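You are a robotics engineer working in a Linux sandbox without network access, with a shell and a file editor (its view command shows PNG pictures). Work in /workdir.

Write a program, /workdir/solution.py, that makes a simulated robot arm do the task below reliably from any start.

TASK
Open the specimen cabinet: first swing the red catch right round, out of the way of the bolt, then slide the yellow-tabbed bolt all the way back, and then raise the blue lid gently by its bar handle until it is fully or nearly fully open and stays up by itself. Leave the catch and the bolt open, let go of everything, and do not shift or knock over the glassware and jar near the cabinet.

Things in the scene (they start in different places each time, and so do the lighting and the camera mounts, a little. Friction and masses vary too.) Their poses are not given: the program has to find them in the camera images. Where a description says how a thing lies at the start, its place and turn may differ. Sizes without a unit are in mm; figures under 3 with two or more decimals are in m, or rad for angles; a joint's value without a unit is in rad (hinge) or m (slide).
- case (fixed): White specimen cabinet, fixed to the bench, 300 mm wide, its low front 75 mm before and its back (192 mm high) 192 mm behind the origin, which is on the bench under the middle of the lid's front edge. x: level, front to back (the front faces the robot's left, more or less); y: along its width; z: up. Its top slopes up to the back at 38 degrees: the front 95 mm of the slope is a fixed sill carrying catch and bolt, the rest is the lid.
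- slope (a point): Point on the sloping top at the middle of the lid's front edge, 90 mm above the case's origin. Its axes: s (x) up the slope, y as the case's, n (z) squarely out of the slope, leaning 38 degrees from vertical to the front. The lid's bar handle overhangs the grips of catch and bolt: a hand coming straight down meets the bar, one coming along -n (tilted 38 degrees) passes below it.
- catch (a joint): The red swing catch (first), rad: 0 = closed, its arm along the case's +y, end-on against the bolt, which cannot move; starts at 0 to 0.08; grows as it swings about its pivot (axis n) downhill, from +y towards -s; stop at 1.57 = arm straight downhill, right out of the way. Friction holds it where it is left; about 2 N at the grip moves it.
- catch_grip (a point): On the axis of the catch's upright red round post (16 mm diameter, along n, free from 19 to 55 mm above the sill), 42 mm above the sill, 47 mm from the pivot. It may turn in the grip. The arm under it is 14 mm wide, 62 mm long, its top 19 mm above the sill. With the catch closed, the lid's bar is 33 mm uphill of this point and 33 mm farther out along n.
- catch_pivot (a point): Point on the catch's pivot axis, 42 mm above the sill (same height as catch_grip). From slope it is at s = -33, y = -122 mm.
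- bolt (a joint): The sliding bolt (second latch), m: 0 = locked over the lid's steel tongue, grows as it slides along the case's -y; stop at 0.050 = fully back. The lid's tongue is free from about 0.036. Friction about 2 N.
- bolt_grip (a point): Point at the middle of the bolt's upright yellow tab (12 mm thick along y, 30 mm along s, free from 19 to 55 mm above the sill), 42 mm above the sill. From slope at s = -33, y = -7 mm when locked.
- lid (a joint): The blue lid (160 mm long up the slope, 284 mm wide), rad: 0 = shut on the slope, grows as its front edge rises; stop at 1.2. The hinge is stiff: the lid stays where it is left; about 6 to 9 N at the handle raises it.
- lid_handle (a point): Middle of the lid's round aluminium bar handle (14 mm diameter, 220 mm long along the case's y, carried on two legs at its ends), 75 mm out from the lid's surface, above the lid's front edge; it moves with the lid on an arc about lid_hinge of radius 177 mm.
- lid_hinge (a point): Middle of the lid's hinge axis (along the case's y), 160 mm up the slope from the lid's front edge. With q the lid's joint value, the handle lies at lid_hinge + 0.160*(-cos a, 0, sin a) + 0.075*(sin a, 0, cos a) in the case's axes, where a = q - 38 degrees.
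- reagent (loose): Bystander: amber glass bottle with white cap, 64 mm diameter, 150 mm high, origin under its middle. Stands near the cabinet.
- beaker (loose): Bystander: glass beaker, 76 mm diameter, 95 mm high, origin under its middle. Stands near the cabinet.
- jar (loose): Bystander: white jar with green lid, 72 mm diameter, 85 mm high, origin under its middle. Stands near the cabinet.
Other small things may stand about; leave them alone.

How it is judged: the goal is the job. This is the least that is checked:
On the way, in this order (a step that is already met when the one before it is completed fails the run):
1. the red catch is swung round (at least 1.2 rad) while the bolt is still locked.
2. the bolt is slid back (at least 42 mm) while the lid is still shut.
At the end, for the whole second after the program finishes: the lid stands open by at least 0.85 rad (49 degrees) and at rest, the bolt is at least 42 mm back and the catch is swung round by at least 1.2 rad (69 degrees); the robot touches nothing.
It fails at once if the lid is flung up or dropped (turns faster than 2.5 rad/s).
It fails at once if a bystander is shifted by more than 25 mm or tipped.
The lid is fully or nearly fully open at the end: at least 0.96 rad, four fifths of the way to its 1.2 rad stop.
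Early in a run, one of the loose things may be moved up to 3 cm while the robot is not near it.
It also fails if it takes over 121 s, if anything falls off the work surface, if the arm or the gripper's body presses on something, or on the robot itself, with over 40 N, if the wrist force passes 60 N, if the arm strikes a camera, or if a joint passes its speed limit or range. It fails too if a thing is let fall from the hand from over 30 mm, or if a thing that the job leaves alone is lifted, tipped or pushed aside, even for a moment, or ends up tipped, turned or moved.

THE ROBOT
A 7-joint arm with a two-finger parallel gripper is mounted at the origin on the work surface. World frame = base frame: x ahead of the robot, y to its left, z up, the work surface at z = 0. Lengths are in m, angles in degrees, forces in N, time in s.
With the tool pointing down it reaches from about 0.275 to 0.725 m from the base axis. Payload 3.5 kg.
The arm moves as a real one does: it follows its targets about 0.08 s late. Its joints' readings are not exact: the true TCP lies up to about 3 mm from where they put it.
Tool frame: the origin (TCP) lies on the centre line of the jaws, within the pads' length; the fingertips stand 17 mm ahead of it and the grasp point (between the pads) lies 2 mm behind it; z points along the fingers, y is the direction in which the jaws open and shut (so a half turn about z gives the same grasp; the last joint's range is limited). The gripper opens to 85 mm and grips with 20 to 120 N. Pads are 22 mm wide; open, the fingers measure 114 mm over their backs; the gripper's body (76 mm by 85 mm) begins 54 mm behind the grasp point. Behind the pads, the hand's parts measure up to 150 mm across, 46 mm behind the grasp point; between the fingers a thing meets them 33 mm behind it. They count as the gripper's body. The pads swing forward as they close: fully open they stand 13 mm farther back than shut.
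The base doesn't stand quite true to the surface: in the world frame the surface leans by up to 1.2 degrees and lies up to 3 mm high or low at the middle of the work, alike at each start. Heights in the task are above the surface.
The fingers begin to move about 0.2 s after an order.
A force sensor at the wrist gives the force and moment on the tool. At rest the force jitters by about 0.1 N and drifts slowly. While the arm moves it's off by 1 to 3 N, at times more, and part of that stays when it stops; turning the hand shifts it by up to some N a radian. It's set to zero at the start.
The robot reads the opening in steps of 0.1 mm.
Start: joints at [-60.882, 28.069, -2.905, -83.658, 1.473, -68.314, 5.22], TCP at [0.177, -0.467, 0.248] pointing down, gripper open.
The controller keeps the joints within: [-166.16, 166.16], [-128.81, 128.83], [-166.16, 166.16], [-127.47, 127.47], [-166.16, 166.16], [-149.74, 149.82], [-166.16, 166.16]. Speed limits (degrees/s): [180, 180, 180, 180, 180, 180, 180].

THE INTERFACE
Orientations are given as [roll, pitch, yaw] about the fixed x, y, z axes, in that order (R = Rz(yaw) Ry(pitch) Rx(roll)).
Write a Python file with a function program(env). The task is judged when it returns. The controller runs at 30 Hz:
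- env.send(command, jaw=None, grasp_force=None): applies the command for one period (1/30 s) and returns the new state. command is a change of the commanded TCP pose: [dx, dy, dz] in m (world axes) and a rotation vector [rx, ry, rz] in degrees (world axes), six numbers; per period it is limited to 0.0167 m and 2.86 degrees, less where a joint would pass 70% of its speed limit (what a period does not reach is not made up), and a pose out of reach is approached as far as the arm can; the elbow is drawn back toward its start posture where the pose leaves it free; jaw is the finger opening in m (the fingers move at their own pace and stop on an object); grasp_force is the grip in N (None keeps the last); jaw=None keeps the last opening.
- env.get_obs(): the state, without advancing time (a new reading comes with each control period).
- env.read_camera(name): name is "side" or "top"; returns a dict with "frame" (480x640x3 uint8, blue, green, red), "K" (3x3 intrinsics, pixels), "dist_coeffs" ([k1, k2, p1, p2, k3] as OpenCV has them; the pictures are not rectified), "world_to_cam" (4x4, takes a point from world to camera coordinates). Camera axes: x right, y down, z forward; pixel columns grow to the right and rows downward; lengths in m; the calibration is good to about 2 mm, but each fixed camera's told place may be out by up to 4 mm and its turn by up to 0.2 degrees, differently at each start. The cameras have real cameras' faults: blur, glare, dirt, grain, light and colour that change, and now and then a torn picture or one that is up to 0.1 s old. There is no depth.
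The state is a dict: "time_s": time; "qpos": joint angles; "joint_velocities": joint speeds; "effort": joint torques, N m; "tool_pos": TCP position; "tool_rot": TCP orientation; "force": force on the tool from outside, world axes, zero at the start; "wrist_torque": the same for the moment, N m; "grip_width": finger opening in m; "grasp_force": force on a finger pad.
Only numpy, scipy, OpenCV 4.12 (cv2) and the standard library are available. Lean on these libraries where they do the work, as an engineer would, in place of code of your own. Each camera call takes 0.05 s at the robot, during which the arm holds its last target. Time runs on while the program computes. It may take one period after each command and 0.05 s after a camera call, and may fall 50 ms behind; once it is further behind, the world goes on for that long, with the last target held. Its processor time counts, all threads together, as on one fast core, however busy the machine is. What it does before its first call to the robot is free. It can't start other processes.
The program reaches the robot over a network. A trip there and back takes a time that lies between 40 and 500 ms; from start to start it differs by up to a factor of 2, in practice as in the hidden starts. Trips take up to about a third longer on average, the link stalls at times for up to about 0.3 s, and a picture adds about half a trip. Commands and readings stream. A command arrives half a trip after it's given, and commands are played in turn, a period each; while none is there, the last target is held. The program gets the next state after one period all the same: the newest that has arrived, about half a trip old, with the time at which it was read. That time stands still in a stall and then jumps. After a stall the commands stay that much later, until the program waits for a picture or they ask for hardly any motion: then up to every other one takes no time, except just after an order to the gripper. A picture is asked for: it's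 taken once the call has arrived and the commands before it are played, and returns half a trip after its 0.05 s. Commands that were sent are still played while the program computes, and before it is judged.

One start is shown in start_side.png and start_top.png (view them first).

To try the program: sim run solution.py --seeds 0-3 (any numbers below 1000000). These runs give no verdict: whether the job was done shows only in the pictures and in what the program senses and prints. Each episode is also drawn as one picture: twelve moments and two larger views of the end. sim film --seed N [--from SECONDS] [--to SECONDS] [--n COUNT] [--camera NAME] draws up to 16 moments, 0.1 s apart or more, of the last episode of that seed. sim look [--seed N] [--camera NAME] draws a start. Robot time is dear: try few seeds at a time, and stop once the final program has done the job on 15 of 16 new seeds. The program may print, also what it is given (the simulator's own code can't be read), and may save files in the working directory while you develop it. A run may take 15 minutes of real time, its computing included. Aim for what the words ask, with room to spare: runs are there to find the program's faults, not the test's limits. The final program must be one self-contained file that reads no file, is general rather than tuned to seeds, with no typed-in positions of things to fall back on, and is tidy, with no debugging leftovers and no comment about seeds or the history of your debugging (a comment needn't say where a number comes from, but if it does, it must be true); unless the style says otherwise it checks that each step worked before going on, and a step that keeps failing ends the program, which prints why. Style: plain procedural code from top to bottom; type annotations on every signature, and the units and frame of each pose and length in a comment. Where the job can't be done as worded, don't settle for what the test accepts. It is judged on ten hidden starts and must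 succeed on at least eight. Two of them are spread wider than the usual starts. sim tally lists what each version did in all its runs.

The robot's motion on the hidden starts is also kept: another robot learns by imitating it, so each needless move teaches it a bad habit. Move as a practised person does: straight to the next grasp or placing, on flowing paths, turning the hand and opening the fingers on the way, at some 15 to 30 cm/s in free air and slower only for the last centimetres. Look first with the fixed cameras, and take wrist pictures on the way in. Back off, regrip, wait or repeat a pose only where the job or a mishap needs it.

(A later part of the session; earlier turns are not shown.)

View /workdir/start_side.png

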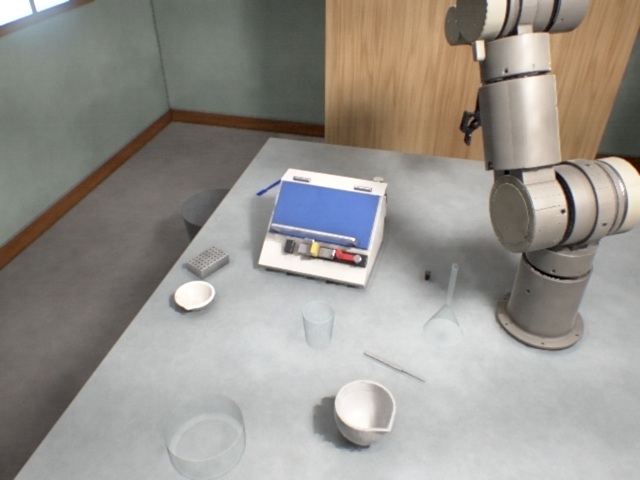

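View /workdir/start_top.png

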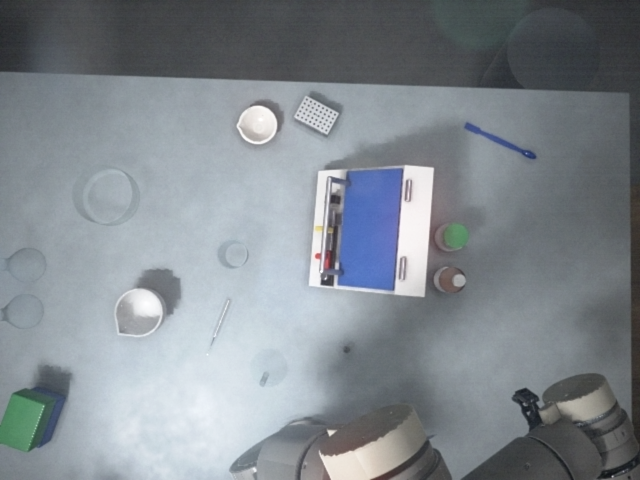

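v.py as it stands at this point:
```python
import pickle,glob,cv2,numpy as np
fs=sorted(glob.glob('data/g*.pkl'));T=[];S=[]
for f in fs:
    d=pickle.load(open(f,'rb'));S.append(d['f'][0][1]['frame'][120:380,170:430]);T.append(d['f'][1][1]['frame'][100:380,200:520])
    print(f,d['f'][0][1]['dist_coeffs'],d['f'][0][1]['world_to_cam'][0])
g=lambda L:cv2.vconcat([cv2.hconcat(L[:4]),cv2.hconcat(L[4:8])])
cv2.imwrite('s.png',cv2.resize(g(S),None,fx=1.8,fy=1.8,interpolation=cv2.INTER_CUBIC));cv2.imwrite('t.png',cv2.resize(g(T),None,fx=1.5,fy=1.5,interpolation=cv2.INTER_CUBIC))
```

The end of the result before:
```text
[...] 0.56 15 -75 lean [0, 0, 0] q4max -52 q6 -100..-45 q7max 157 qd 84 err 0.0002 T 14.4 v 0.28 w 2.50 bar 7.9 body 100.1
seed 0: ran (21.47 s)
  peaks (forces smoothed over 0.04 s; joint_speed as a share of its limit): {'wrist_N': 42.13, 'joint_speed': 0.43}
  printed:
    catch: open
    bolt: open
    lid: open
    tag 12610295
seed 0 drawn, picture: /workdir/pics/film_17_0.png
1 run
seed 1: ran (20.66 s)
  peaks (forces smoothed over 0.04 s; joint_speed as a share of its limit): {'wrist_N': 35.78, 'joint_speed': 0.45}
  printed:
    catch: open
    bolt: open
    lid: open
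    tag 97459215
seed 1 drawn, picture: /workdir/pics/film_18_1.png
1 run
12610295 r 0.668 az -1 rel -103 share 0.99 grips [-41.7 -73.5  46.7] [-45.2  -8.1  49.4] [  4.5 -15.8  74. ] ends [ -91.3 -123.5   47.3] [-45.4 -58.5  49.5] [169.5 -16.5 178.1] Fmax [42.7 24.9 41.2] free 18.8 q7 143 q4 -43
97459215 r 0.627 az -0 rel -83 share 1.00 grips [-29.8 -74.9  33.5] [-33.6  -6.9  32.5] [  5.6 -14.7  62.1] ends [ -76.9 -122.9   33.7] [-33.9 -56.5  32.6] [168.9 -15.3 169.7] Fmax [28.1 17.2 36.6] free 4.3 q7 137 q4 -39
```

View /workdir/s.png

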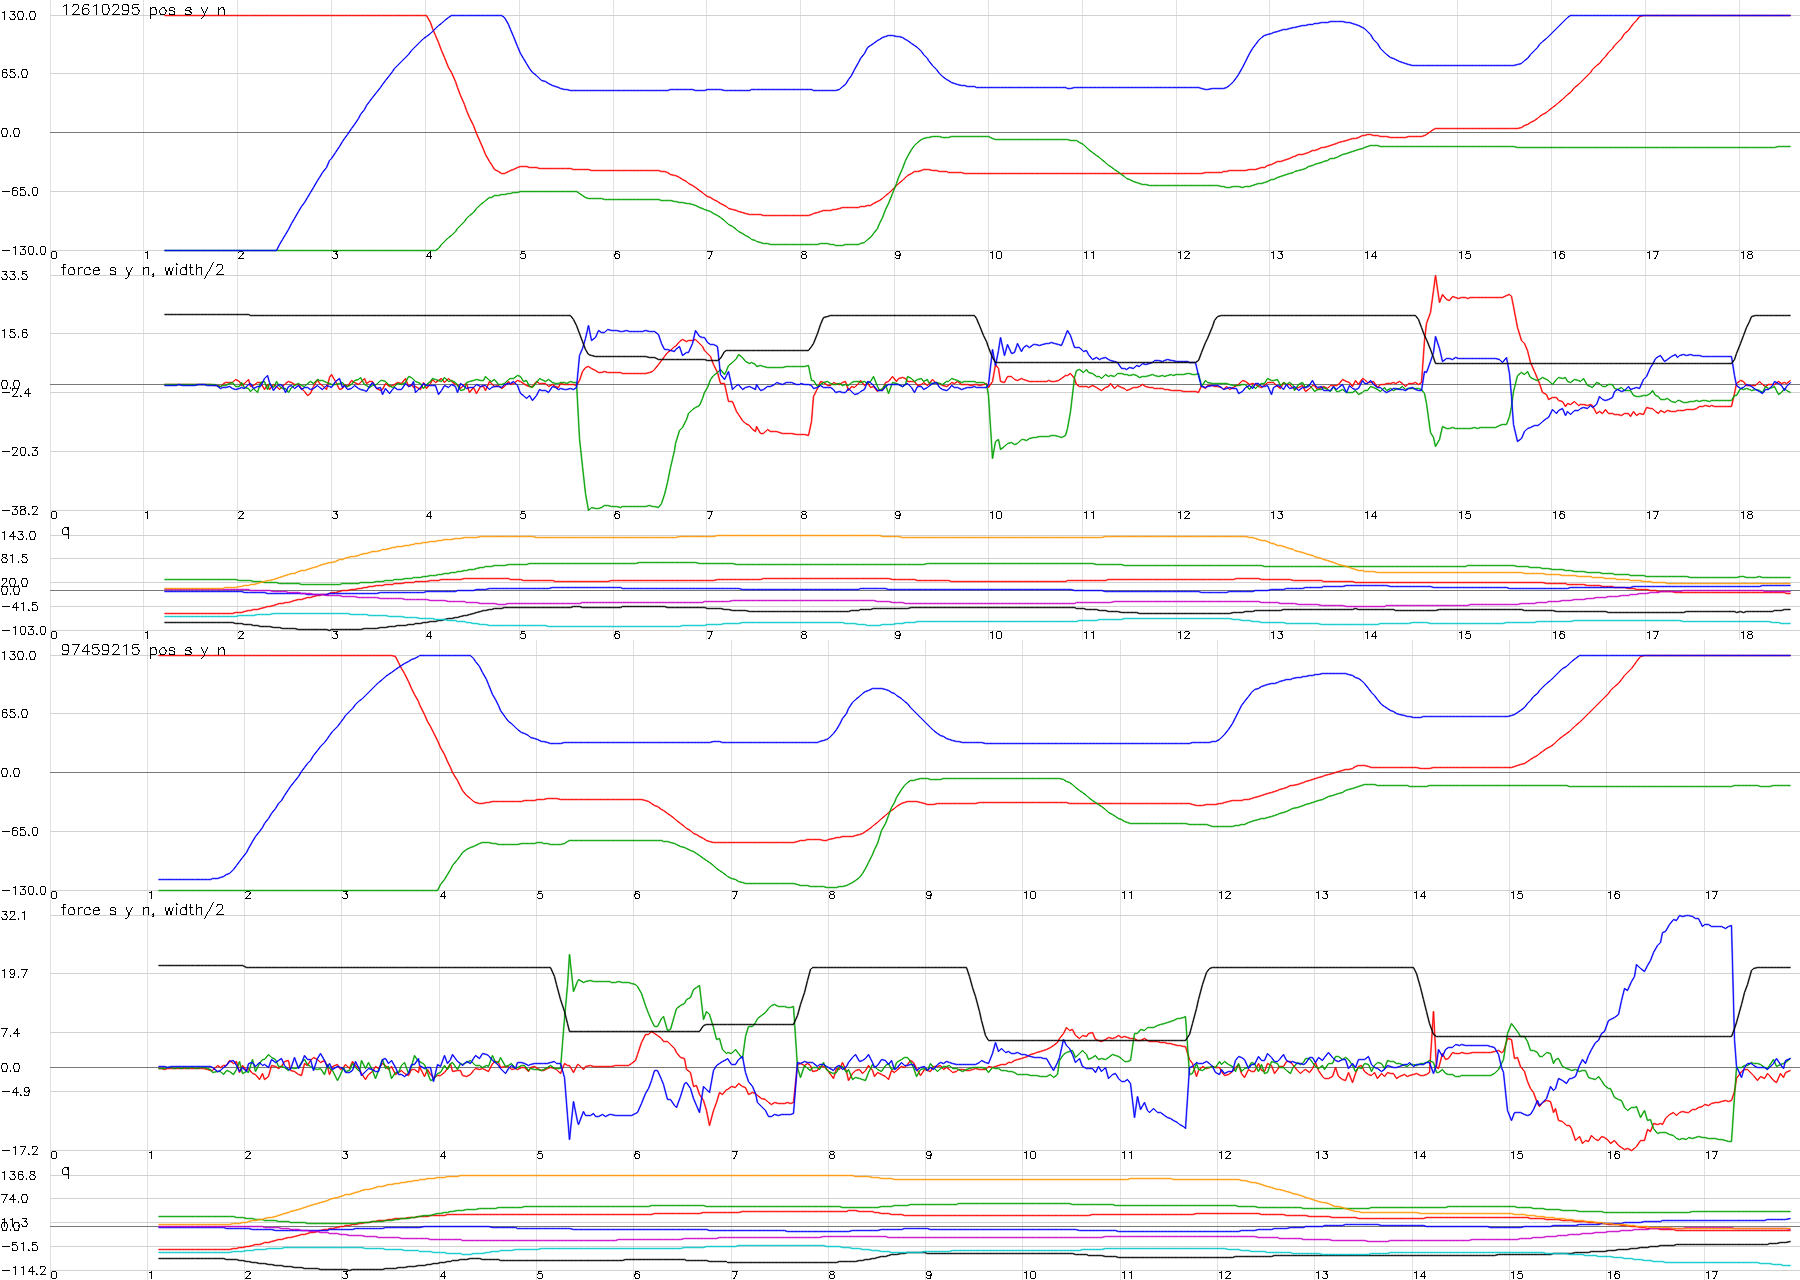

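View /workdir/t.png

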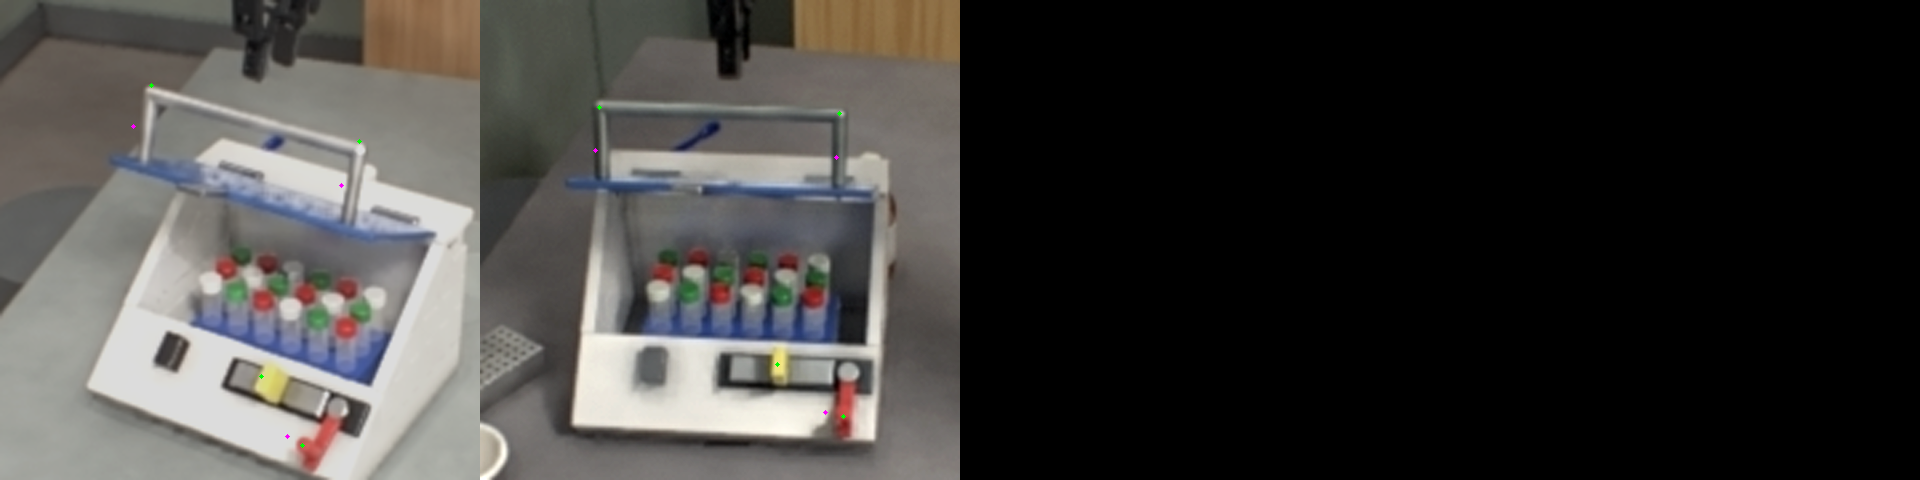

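```bash
cd /workdir; cat > mock2.py <<'E'
import numpy as np, solution as so, pickle, glob
from scipy.spatial.transform import Rotation
d=pickle.load(open(sorted(glob.glob('data/g*.pkl'))[0],'rb'));V=dict(d['f'][:2])
class Env:
    def __init__(s,mode): s.p=so.START_TCP.copy();s.j=.085;s.n=0;s.mode=mode;s.mx=0;s.pics=0
    def read_camera(s,n):
        v=dict(V[n]);s.pics+=1
        if s.mode=='blind' or s.mode=='no'+n: v['frame']=v['frame']*0
        if s.mode=='torn' and s.pics==1: f=v['frame'].copy();f[215:]=np.roll(f[215:],12,1);v['frame']=f
        return v
    def get_obs(s):
        F=np.zeros(3);w=max(s.j,0 if s.mode=='miss' else .014)
        if s.mode=='bump' and s.p[2]<.112 and s.j>.03: F[2]=25
        if s.mode=='jam' and s.j<.02 and s.p[2]<.09: F[0]=45
        return dict(time_s=s.n/30,tool_pos=s.p,tool_rot=np.array([180,0,-69.]),force=F,grip_width=w,grasp_force=30.*(s.j<.02 and w>0))
    def send(s,c,jaw=None,grasp_force=None):
        assert np.isfinite(c).all();s.p=s.p+c[:3];s.n+=1;s.mx=max(s.mx,np.linalg.norm(c[:3]))
        if jaw is not None: s.j=jaw
        return s.get_obs()
for m in('blind','notop','noside','torn','miss','bump','jam'):
    print('--',m);e=Env(m);so.program(e);print('t %.1f maxstep %.4f pics %d'%(e.n/30,e.mx,e.pics), so.find_cabinet(Env(m)))
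E
python3 mock2.py; sim run solution.py --seeds 100-107 | sed 's/(forces.*limit)//' | tr -s ' \n' ' ' | sed 's/seed /\nseed /g'
```

```text
-- blind
Stopped: the cabinet's blue lid could not be made out in the pictures.
t 0.0 maxstep 0.0000 pics 8 None
-- notop
catch: open
bolt: open
lid: open
t 14.6 maxstep 0.0093 pics 6 [ 7.01698929e-01  2.37300850e-02  3.07976087e-04 -1.81135925e+00
 -2.25315044e-03 -2.37064553e-03]
-- noside
catch: open
bolt: open
lid: open
t 14.6 maxstep 0.0093 pics 6 [ 6.98686639e-01  1.97713712e-02  1.02195409e-03 -1.80266910e+00
 -1.06951863e-02 -5.22254082e-03]
-- torn
catch: open
bolt: open
lid: open
t 14.6 maxstep 0.0093 pics 2 [ 0.7039603   0.02007918 -0.00273882 -1.80572191  0.01304867 -0.00624481]
-- miss
catch: the fingers shut on nothing
catch: the fingers shut on nothing
catch: the fingers shut on nothing
Stopped: the catch did not open in 3 attempts.
t 8.2 maxstep 0.0093 pics 2 [ 7.00873467e-01  2.10241197e-02  6.15397268e-04 -1.80266307e+00
 -6.59849529e-03 -9.26780034e-03]
-- bump
catch: the hand met something on its way in
catch: the hand met something on its way in
catch: the hand met something on its way in
Stopped: the catch did not open in 3 attempts.
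t 6.2 maxstep 0.0093 pics 2 [ 7.00873467e-01  2.10241197e-02  6.15397268e-04 -1.80266307e+00
 -6.59849529e-03 -9.26780034e-03]
-- jam
catch: it stopped short, at 0.641
catch: it stopped short, at 0.641
catch: it stopped short, at 0.641
Stopped: the catch did not open in 3 attempts.
t 9.8 maxstep 0.0093 pics 2 [ 7.00873467e-01  2.10241197e-02  6.15397268e-04 -1.80266307e+00
 -6.59849529e-03 -9.26780034e-03]

seed 100: ran (18.77 s) peaks : {'wrist_N': 20.12, 'joint_speed': 0.43} printed: catch: open bolt: open lid: open 
seed 101: ran (20.44 s) peaks : {'wrist_N': 20.86, 'joint_speed': 0.43} printed: catch: open bolt: open lid: open 
seed 102: ran (19.28 s) peaks : {'wrist_N': 27.22, 'joint_speed': 0.46} printed: catch: open bolt: open lid: open 
seed 103: ran (17.71 s) peaks : {'wrist_N': 25.09, 'joint_speed': 0.5} printed: catch: open bolt: open lid: open 
seed 104: ran (18.26 s) peaks : {'wrist_N': 23.8, 'joint_speed': 0.43} printed: catch: open bolt: open lid: open 
seed 105: ran (20.77 s) peaks : {'wrist_N': 30.86, 'joint_speed': 0.43} printed: catch: open bolt: open lid: open 
seed 106: ran (18.57 s) peaks : {'wrist_N': 20.57, 'joint_speed': 0.43} printed: catch: open bolt: open lid: open 
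seed 107: ran (18.72 s) peaks : {'wrist_N': 19.11, 'joint_speed': 0.45} printed: catch: open bolt: open lid: open 
seed 100 drawn, picture: /workdir/pics/film_26_100.png 
seed 101 drawn, picture: /workdir/pics/film_26_101.png 
seed 102 drawn, picture: /workdir/pics/film_26_102.png 
seed 103 drawn, picture: /workdir/pics/film_26_103.png 
seed 104 drawn, picture: /workdir/pics/film_26_104.png 
seed 105 drawn, picture: /workdir/pics/film_26_105.png 
seed 106 drawn, picture: /workdir/pics/film_26_106.png 
seed 107 drawn, picture: /workdir/pics/film_26_107.png 8 run
```

```bash
cd /workdir; sim run solution.py --seeds 108-115 | grep -v drawn| sed 's/(forces.*limit)//' | tr -s ' \n' ' ' | sed 's/seed /\nseed /g'
python3 - <<'E'
import cv2,glob,numpy as np
A=[];B=[]
for s in range(100,116):
    im=cv2.imread(glob.glob(f'/workdir/pics/film_*_{s}.png')[0])
    a=cv2.resize(im[675+85:675+345,600+160:600+420],(480,480),interpolation=cv2.INTER_CUBIC);cv2.putText(a,str(s),(5,20),0,.7,(0,255,255),2);A.append(a)
    f=im[:225,:300].astype(int);e=im[450:675,900:].astype(int)
    B.append(cv2.resize(np.clip(abs(f-e)*5,0,255).astype(np.uint8),(480,360)))
g=lambda L:cv2.vconcat([cv2.hconcat(L[i:i+4]) for i in range(0,16,4)])
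cv2.imwrite('/workdir/t.png',g(A));cv2.imwrite('/workdir/s.png',g(B))
E
```

View /workdir/t.png

View /workdir/s.png

```text

seed 108: ran (20.07 s) peaks : {'wrist_N': 16.41, 'joint_speed': 0.43} printed: catch: open bolt: open lid: open 
seed 109: ran (18.82 s) peaks : {'wrist_N': 29.37, 'joint_speed': 0.43} printed: catch: open bolt: open lid: open 
seed 110: ran (19.42 s) peaks : {'wrist_N': 21.81, 'joint_speed': 0.44} printed: catch: open bolt: open lid: open 
seed 111: ran (19.97 s) peaks : {'wrist_N': 27.88, 'joint_speed': 0.51} printed: catch: open bolt: open lid: open 
seed 112: ran (18.08 s) peaks : {'wrist_N': 16.34, 'joint_speed': 0.44} printed: catch: open bolt: open lid: open 
seed 113: ran (19.5 s, 0.07 s of it while the program computed) peaks : {'wrist_N': 27.7, 'joint_speed': 0.49} printed: catch: open bolt: open lid: open 
seed 114: ran (19.09 s) peaks : {'wrist_N': 16.56, 'joint_speed': 0.51} printed: catch: open bolt: open lid: open 
seed 115: ran (19.21 s) peaks : {'wrist_N': 19.97, 'joint_speed': 0.45} printed: catch: open bolt: open lid: open 8 run
```

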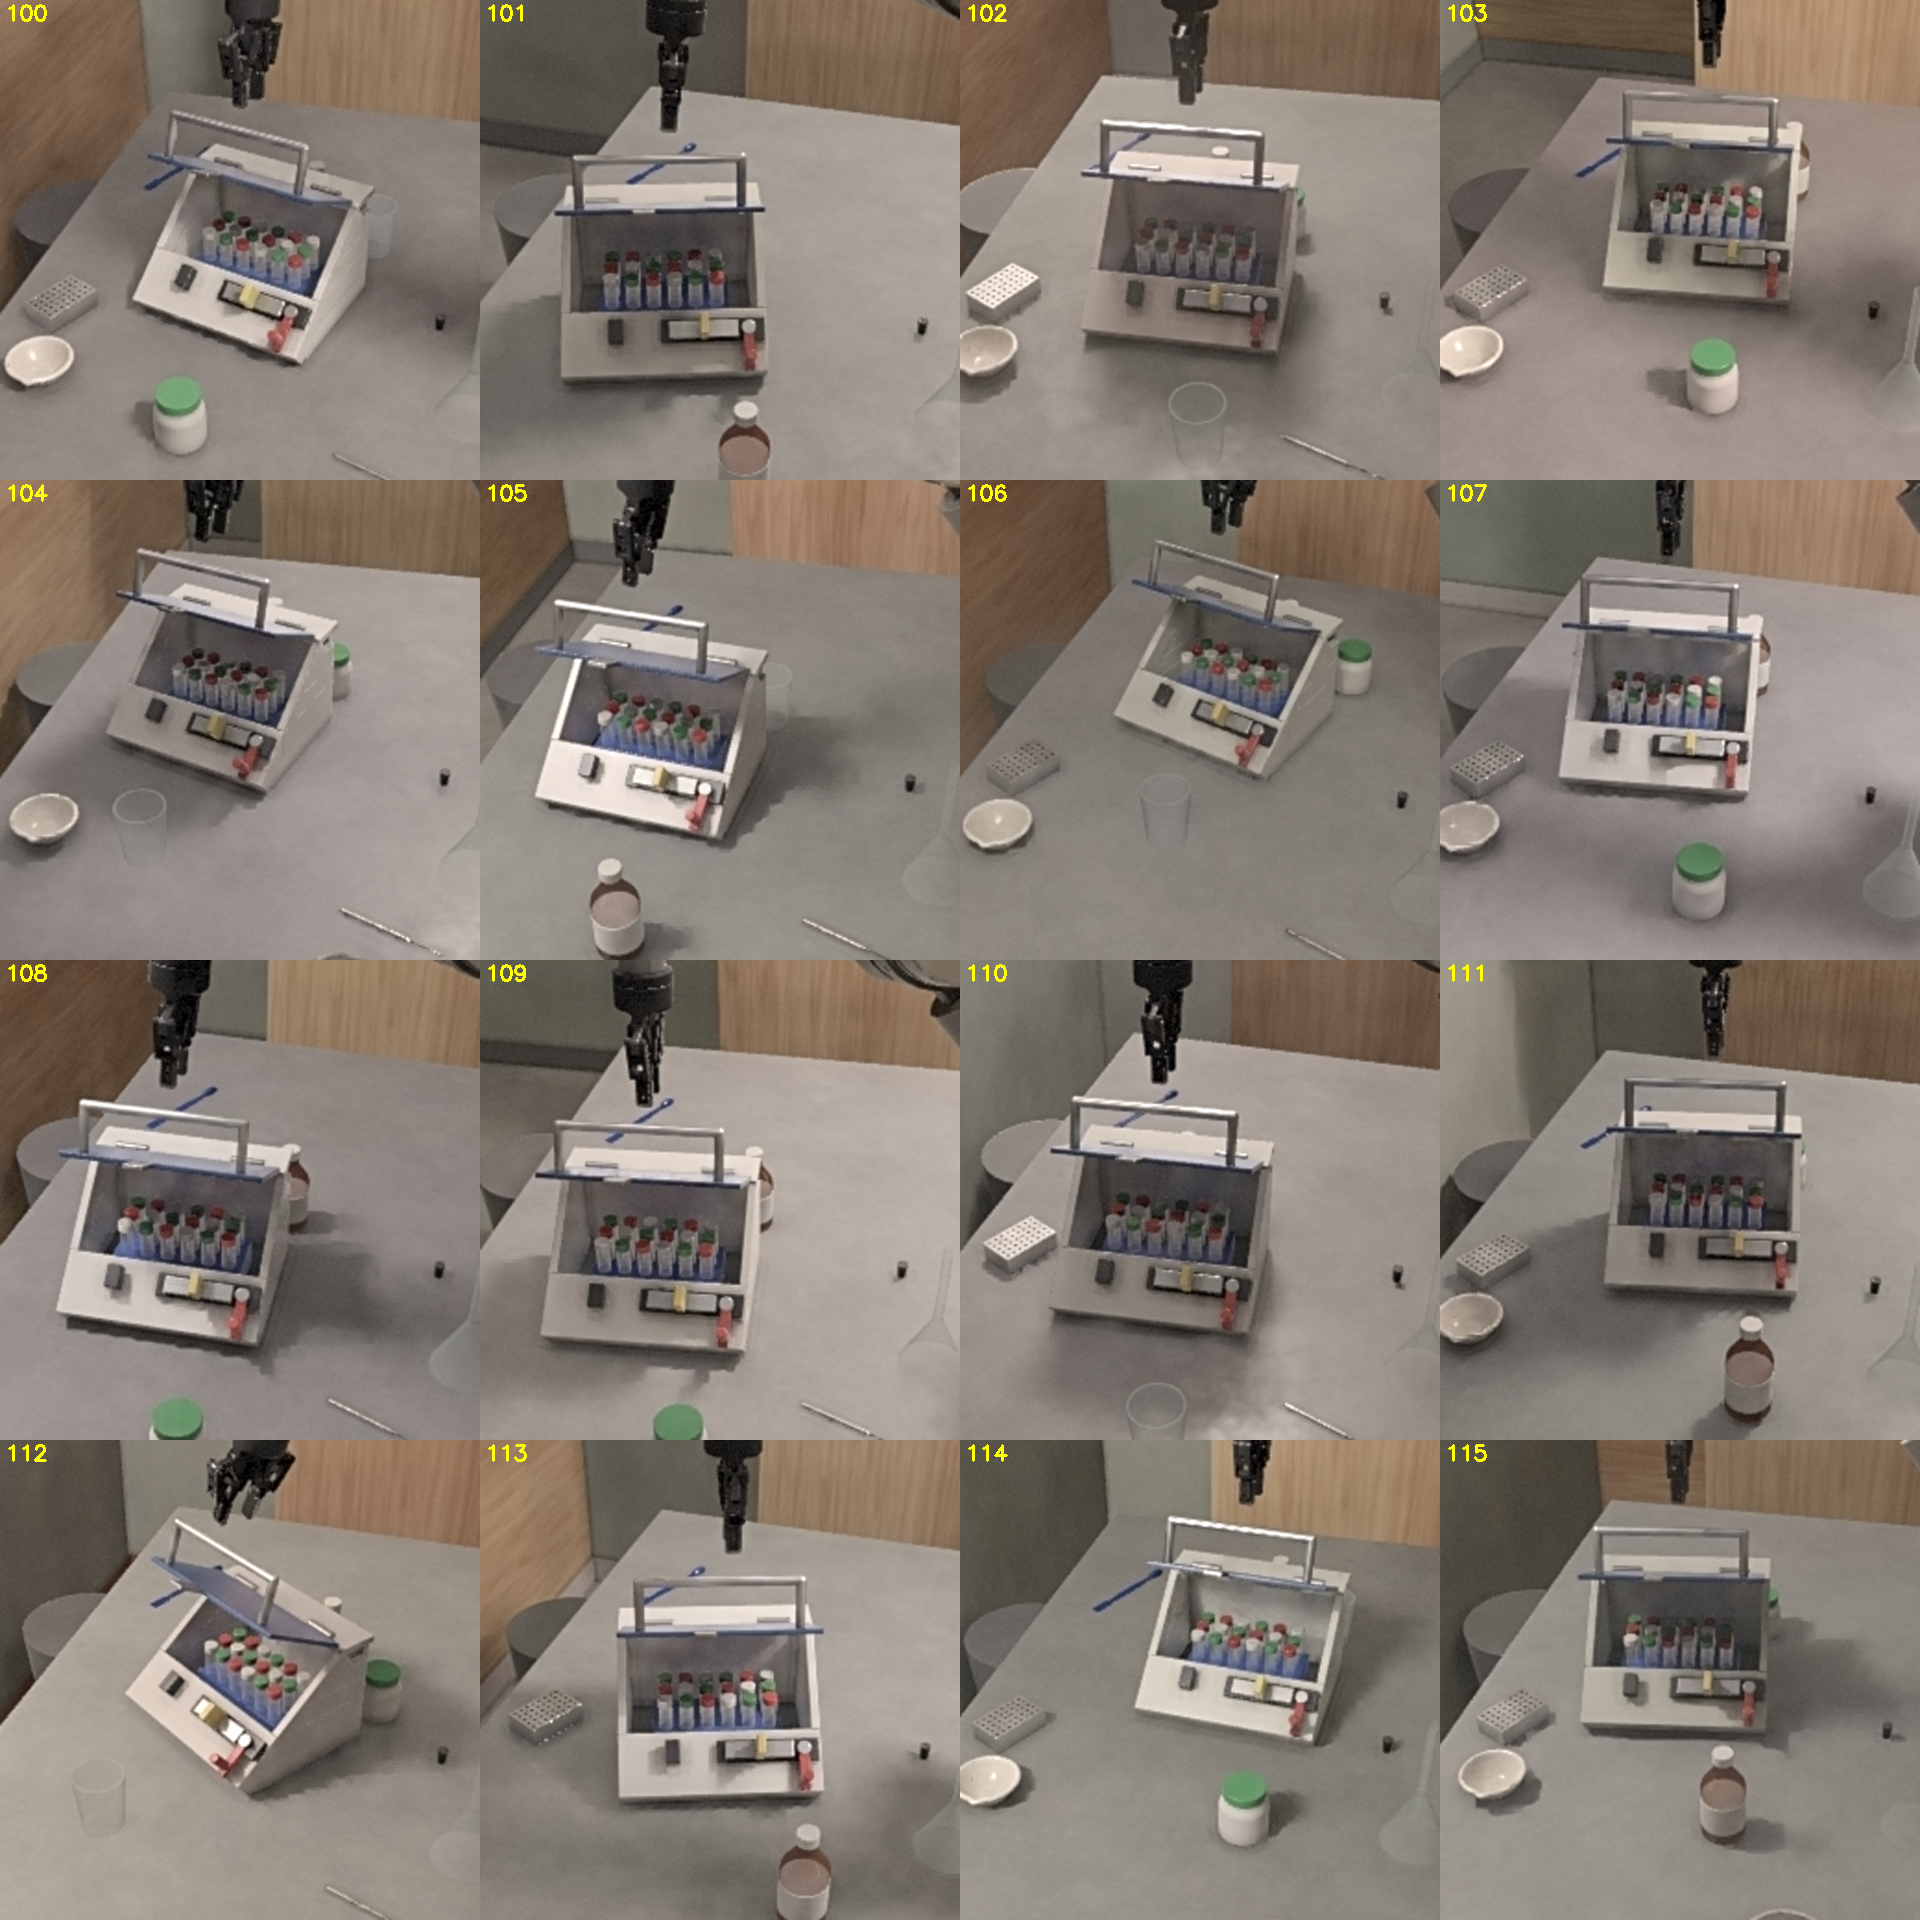

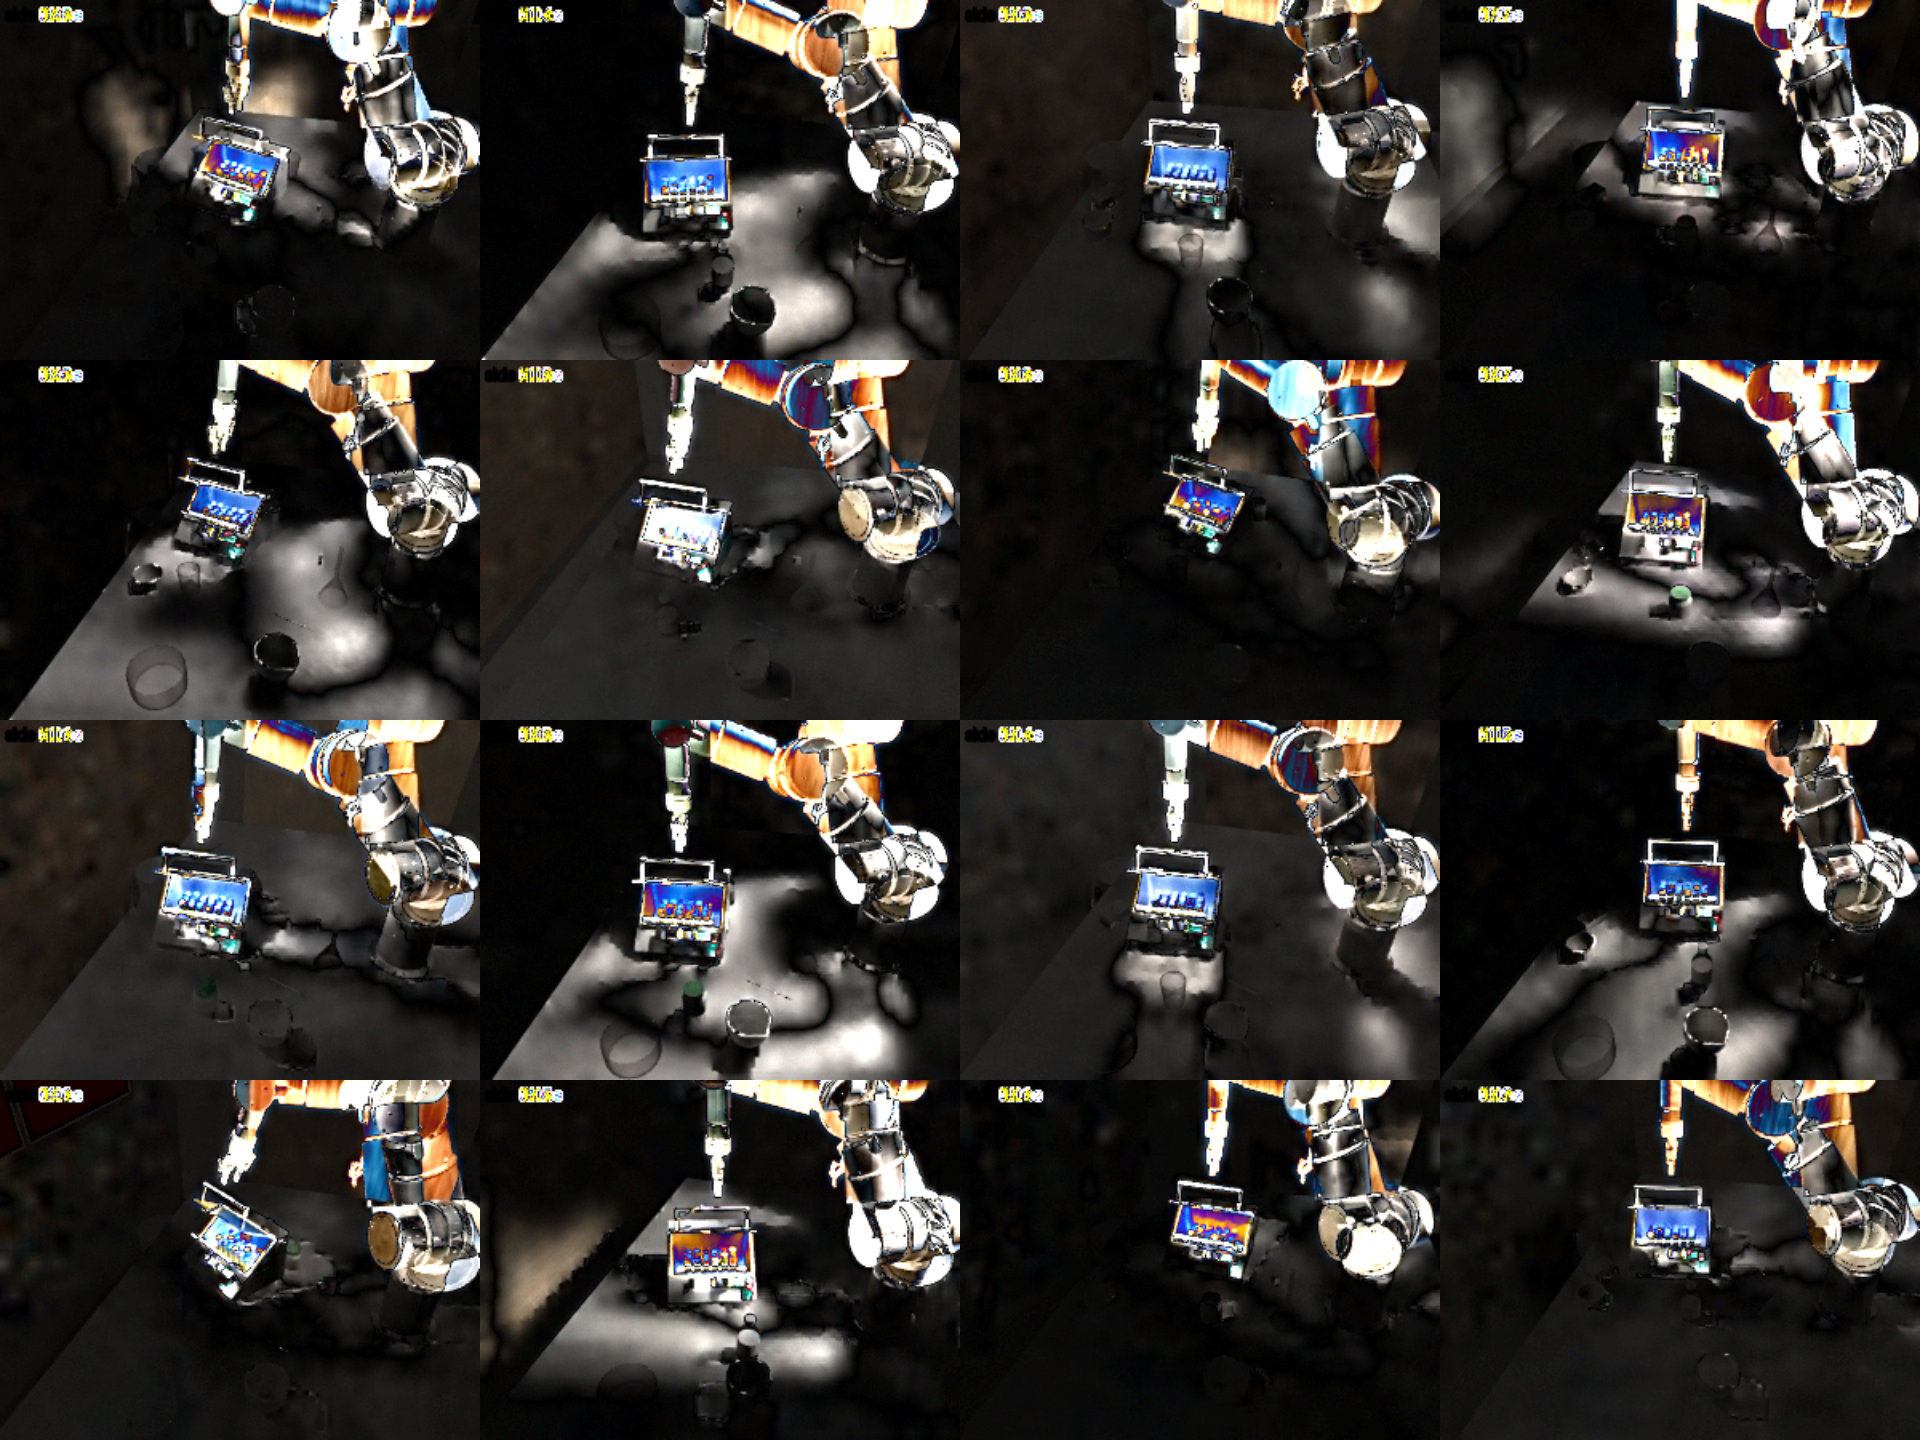

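```bash
cd /workdir; sim tally | tail -20; sed -n 1,65p solution.py; grep -nE "lambda|open\(|seed|pickle" solution.py; wc -l solution.py
```

```text
version 1, grab.py: 8 runs, on seeds 0-7; peak wrist force 0 N, highest fall 0 mm, largest shift of a thing to be left alone 0 mm
version 2, exp1.py: 1 runs, on seeds 3; peak wrist force 29 N, highest fall 0 mm, largest shift of a thing to be left alone 0 mm
version 3, dev.py: 3 runs, on seeds 2-4; peak wrist force 33 N, highest fall 0 mm, largest shift of a thing to be left alone 0 mm
version 4, dev.py: 4 runs, on seeds 2,5-7; peak wrist force 33 N, highest fall 0 mm, largest shift of a thing to be left alone 0 mm
version 5, inj1.py: 1 runs, on seeds 0; peak wrist force 42 N, highest fall 0 mm, largest shift of a thing to be left alone 0 mm
version 6, inj2.py: 1 runs, on seeds 1; peak wrist force 36 N, highest fall 0 mm, largest shift of a thing to be left alone 0 mm
version 7, solution.py as it stands: 16 runs, on seeds 100-115; peak wrist force 31 N, highest fall 0 mm, largest shift of a thing to be left alone 0 mm
"""Open the specimen cabinet: swing the catch, slide the bolt, raise the lid.

The cabinet is found by fitting the outline of its blue lid in both fixed cameras. Each of the
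three parts is then gripped, led along its known track and let go.

Lengths are in m, angles in rad, forces in N and times in s, unless a comment says otherwise.
Frames:
  world  the robot's base frame.
  case   origin on the bench under the middle of the lid's front edge; x to the back, y along
         the width (away from the robot), z up.
  slope  origin at the middle of the lid's front edge; s up the slope, y as the case's, n out of it.
A hand pose is [x, y, z, tilt, lean, spin] in the case frame: the TCP's place, then turns that start
from pointing down with the jaws along y. Tilt takes the wrist to the cabinet's front, lean takes it
to -y, and spin turns the hand about its own axis.
"""
from types import SimpleNamespace
from typing import Any

import cv2
import numpy as np
from scipy.interpolate import BSpline
from scipy.ndimage import gaussian_filter1d, map_coordinates
from scipy.optimize import least_squares
from scipy.spatial.transform import Rotation

# The cabinet.
SLOPE = np.radians(38.0)
S_AXIS = np.array([np.cos(SLOPE), 0.0, np.sin(SLOPE)])    # unit vectors, case frame
Y_AXIS = np.array([0.0, 1.0, 0.0])
N_AXIS = np.array([-np.sin(SLOPE), 0.0, np.cos(SLOPE)])
SLOPE_ORIGIN = np.array([0.0, 0.0, 0.090])                # m, case frame
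DECK_HEIGHT = 0.192                                       # m, case z of the flat white top
LID_LENGTH, LID_WIDTH = 0.160, 0.284                      # m, along s and y
BLUE_LENGTH, BLUE_HEIGHT = 0.157, 0.004                   # m, s and n of the blue face's upper edge
LATCH_S = -0.033                                          # m, slope s of catch pivot and bolt
PIVOT_Y, CATCH_RADIUS = -0.122, 0.047                     # m, slope y of the pivot; pivot to post
TAB_Y = -0.007                                            # m, slope y of the locked bolt's tab
BAR_HEIGHT = 0.075                                        # m, slope n of the shut lid's bar

# The robot.
PERIOD = 1.0 / 30.0                                       # s
START_TCP = np.array([0.177, -0.467, 0.248])              # m, world: the target held at the start
SHOULDER = np.array([0.0, 0.0, 0.345])                    # m, world
HAND_LENGTH = 0.344                                       # m, from the TCP back to the wrist
EASY_REACH = 0.72                                         # m, shoulder to wrist, elbow still bent
FINGER_DELAY = 6                                          # periods from an order until the fingers move
PATIENCE = 60                                             # periods to wait for the late readings

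# The way of working.
OPENING = 0.042                                           # m, between the pads when not gripping
CLEARANCE = 0.055                                         # m, back from a grasp to pass over the parts
PLAY = 0.003                                              # m, added to the opening to let a part turn
LATCH_GRIP_N = 0.046                                      # m, slope n of the TCP at post and tab
WORK_TILT = np.radians(34.0)                              # rad, hand's tilt from catch to bar
MAX_LEAN, MAX_LEAN_IN_AIR = np.radians([20.0, 30.0])      # rad, at a grasp and on the way
FREE_SPEED, END_SPEED = 0.28, 0.03                        # m/s, in free air and on arriving
BEND_ACCELERATION = 0.9                                   # m/s^2, sideways in a bend
TURN_SPEED = np.radians(75.0)                             # rad/s
FREE_FORCE, WORK_FORCE = 18.0, 42.0                       # N, wrist force that stops a move
TOUCH_FORCE = 0.3                                         # N, pad force that shows contact
ATTEMPTS = 3


def on_slope(s: Any, y: Any, n: Any) -> np.ndarray:
    """Case-frame point(s), m, for slope coordinates in m (numbers or columns)."""
437 solution.py
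```

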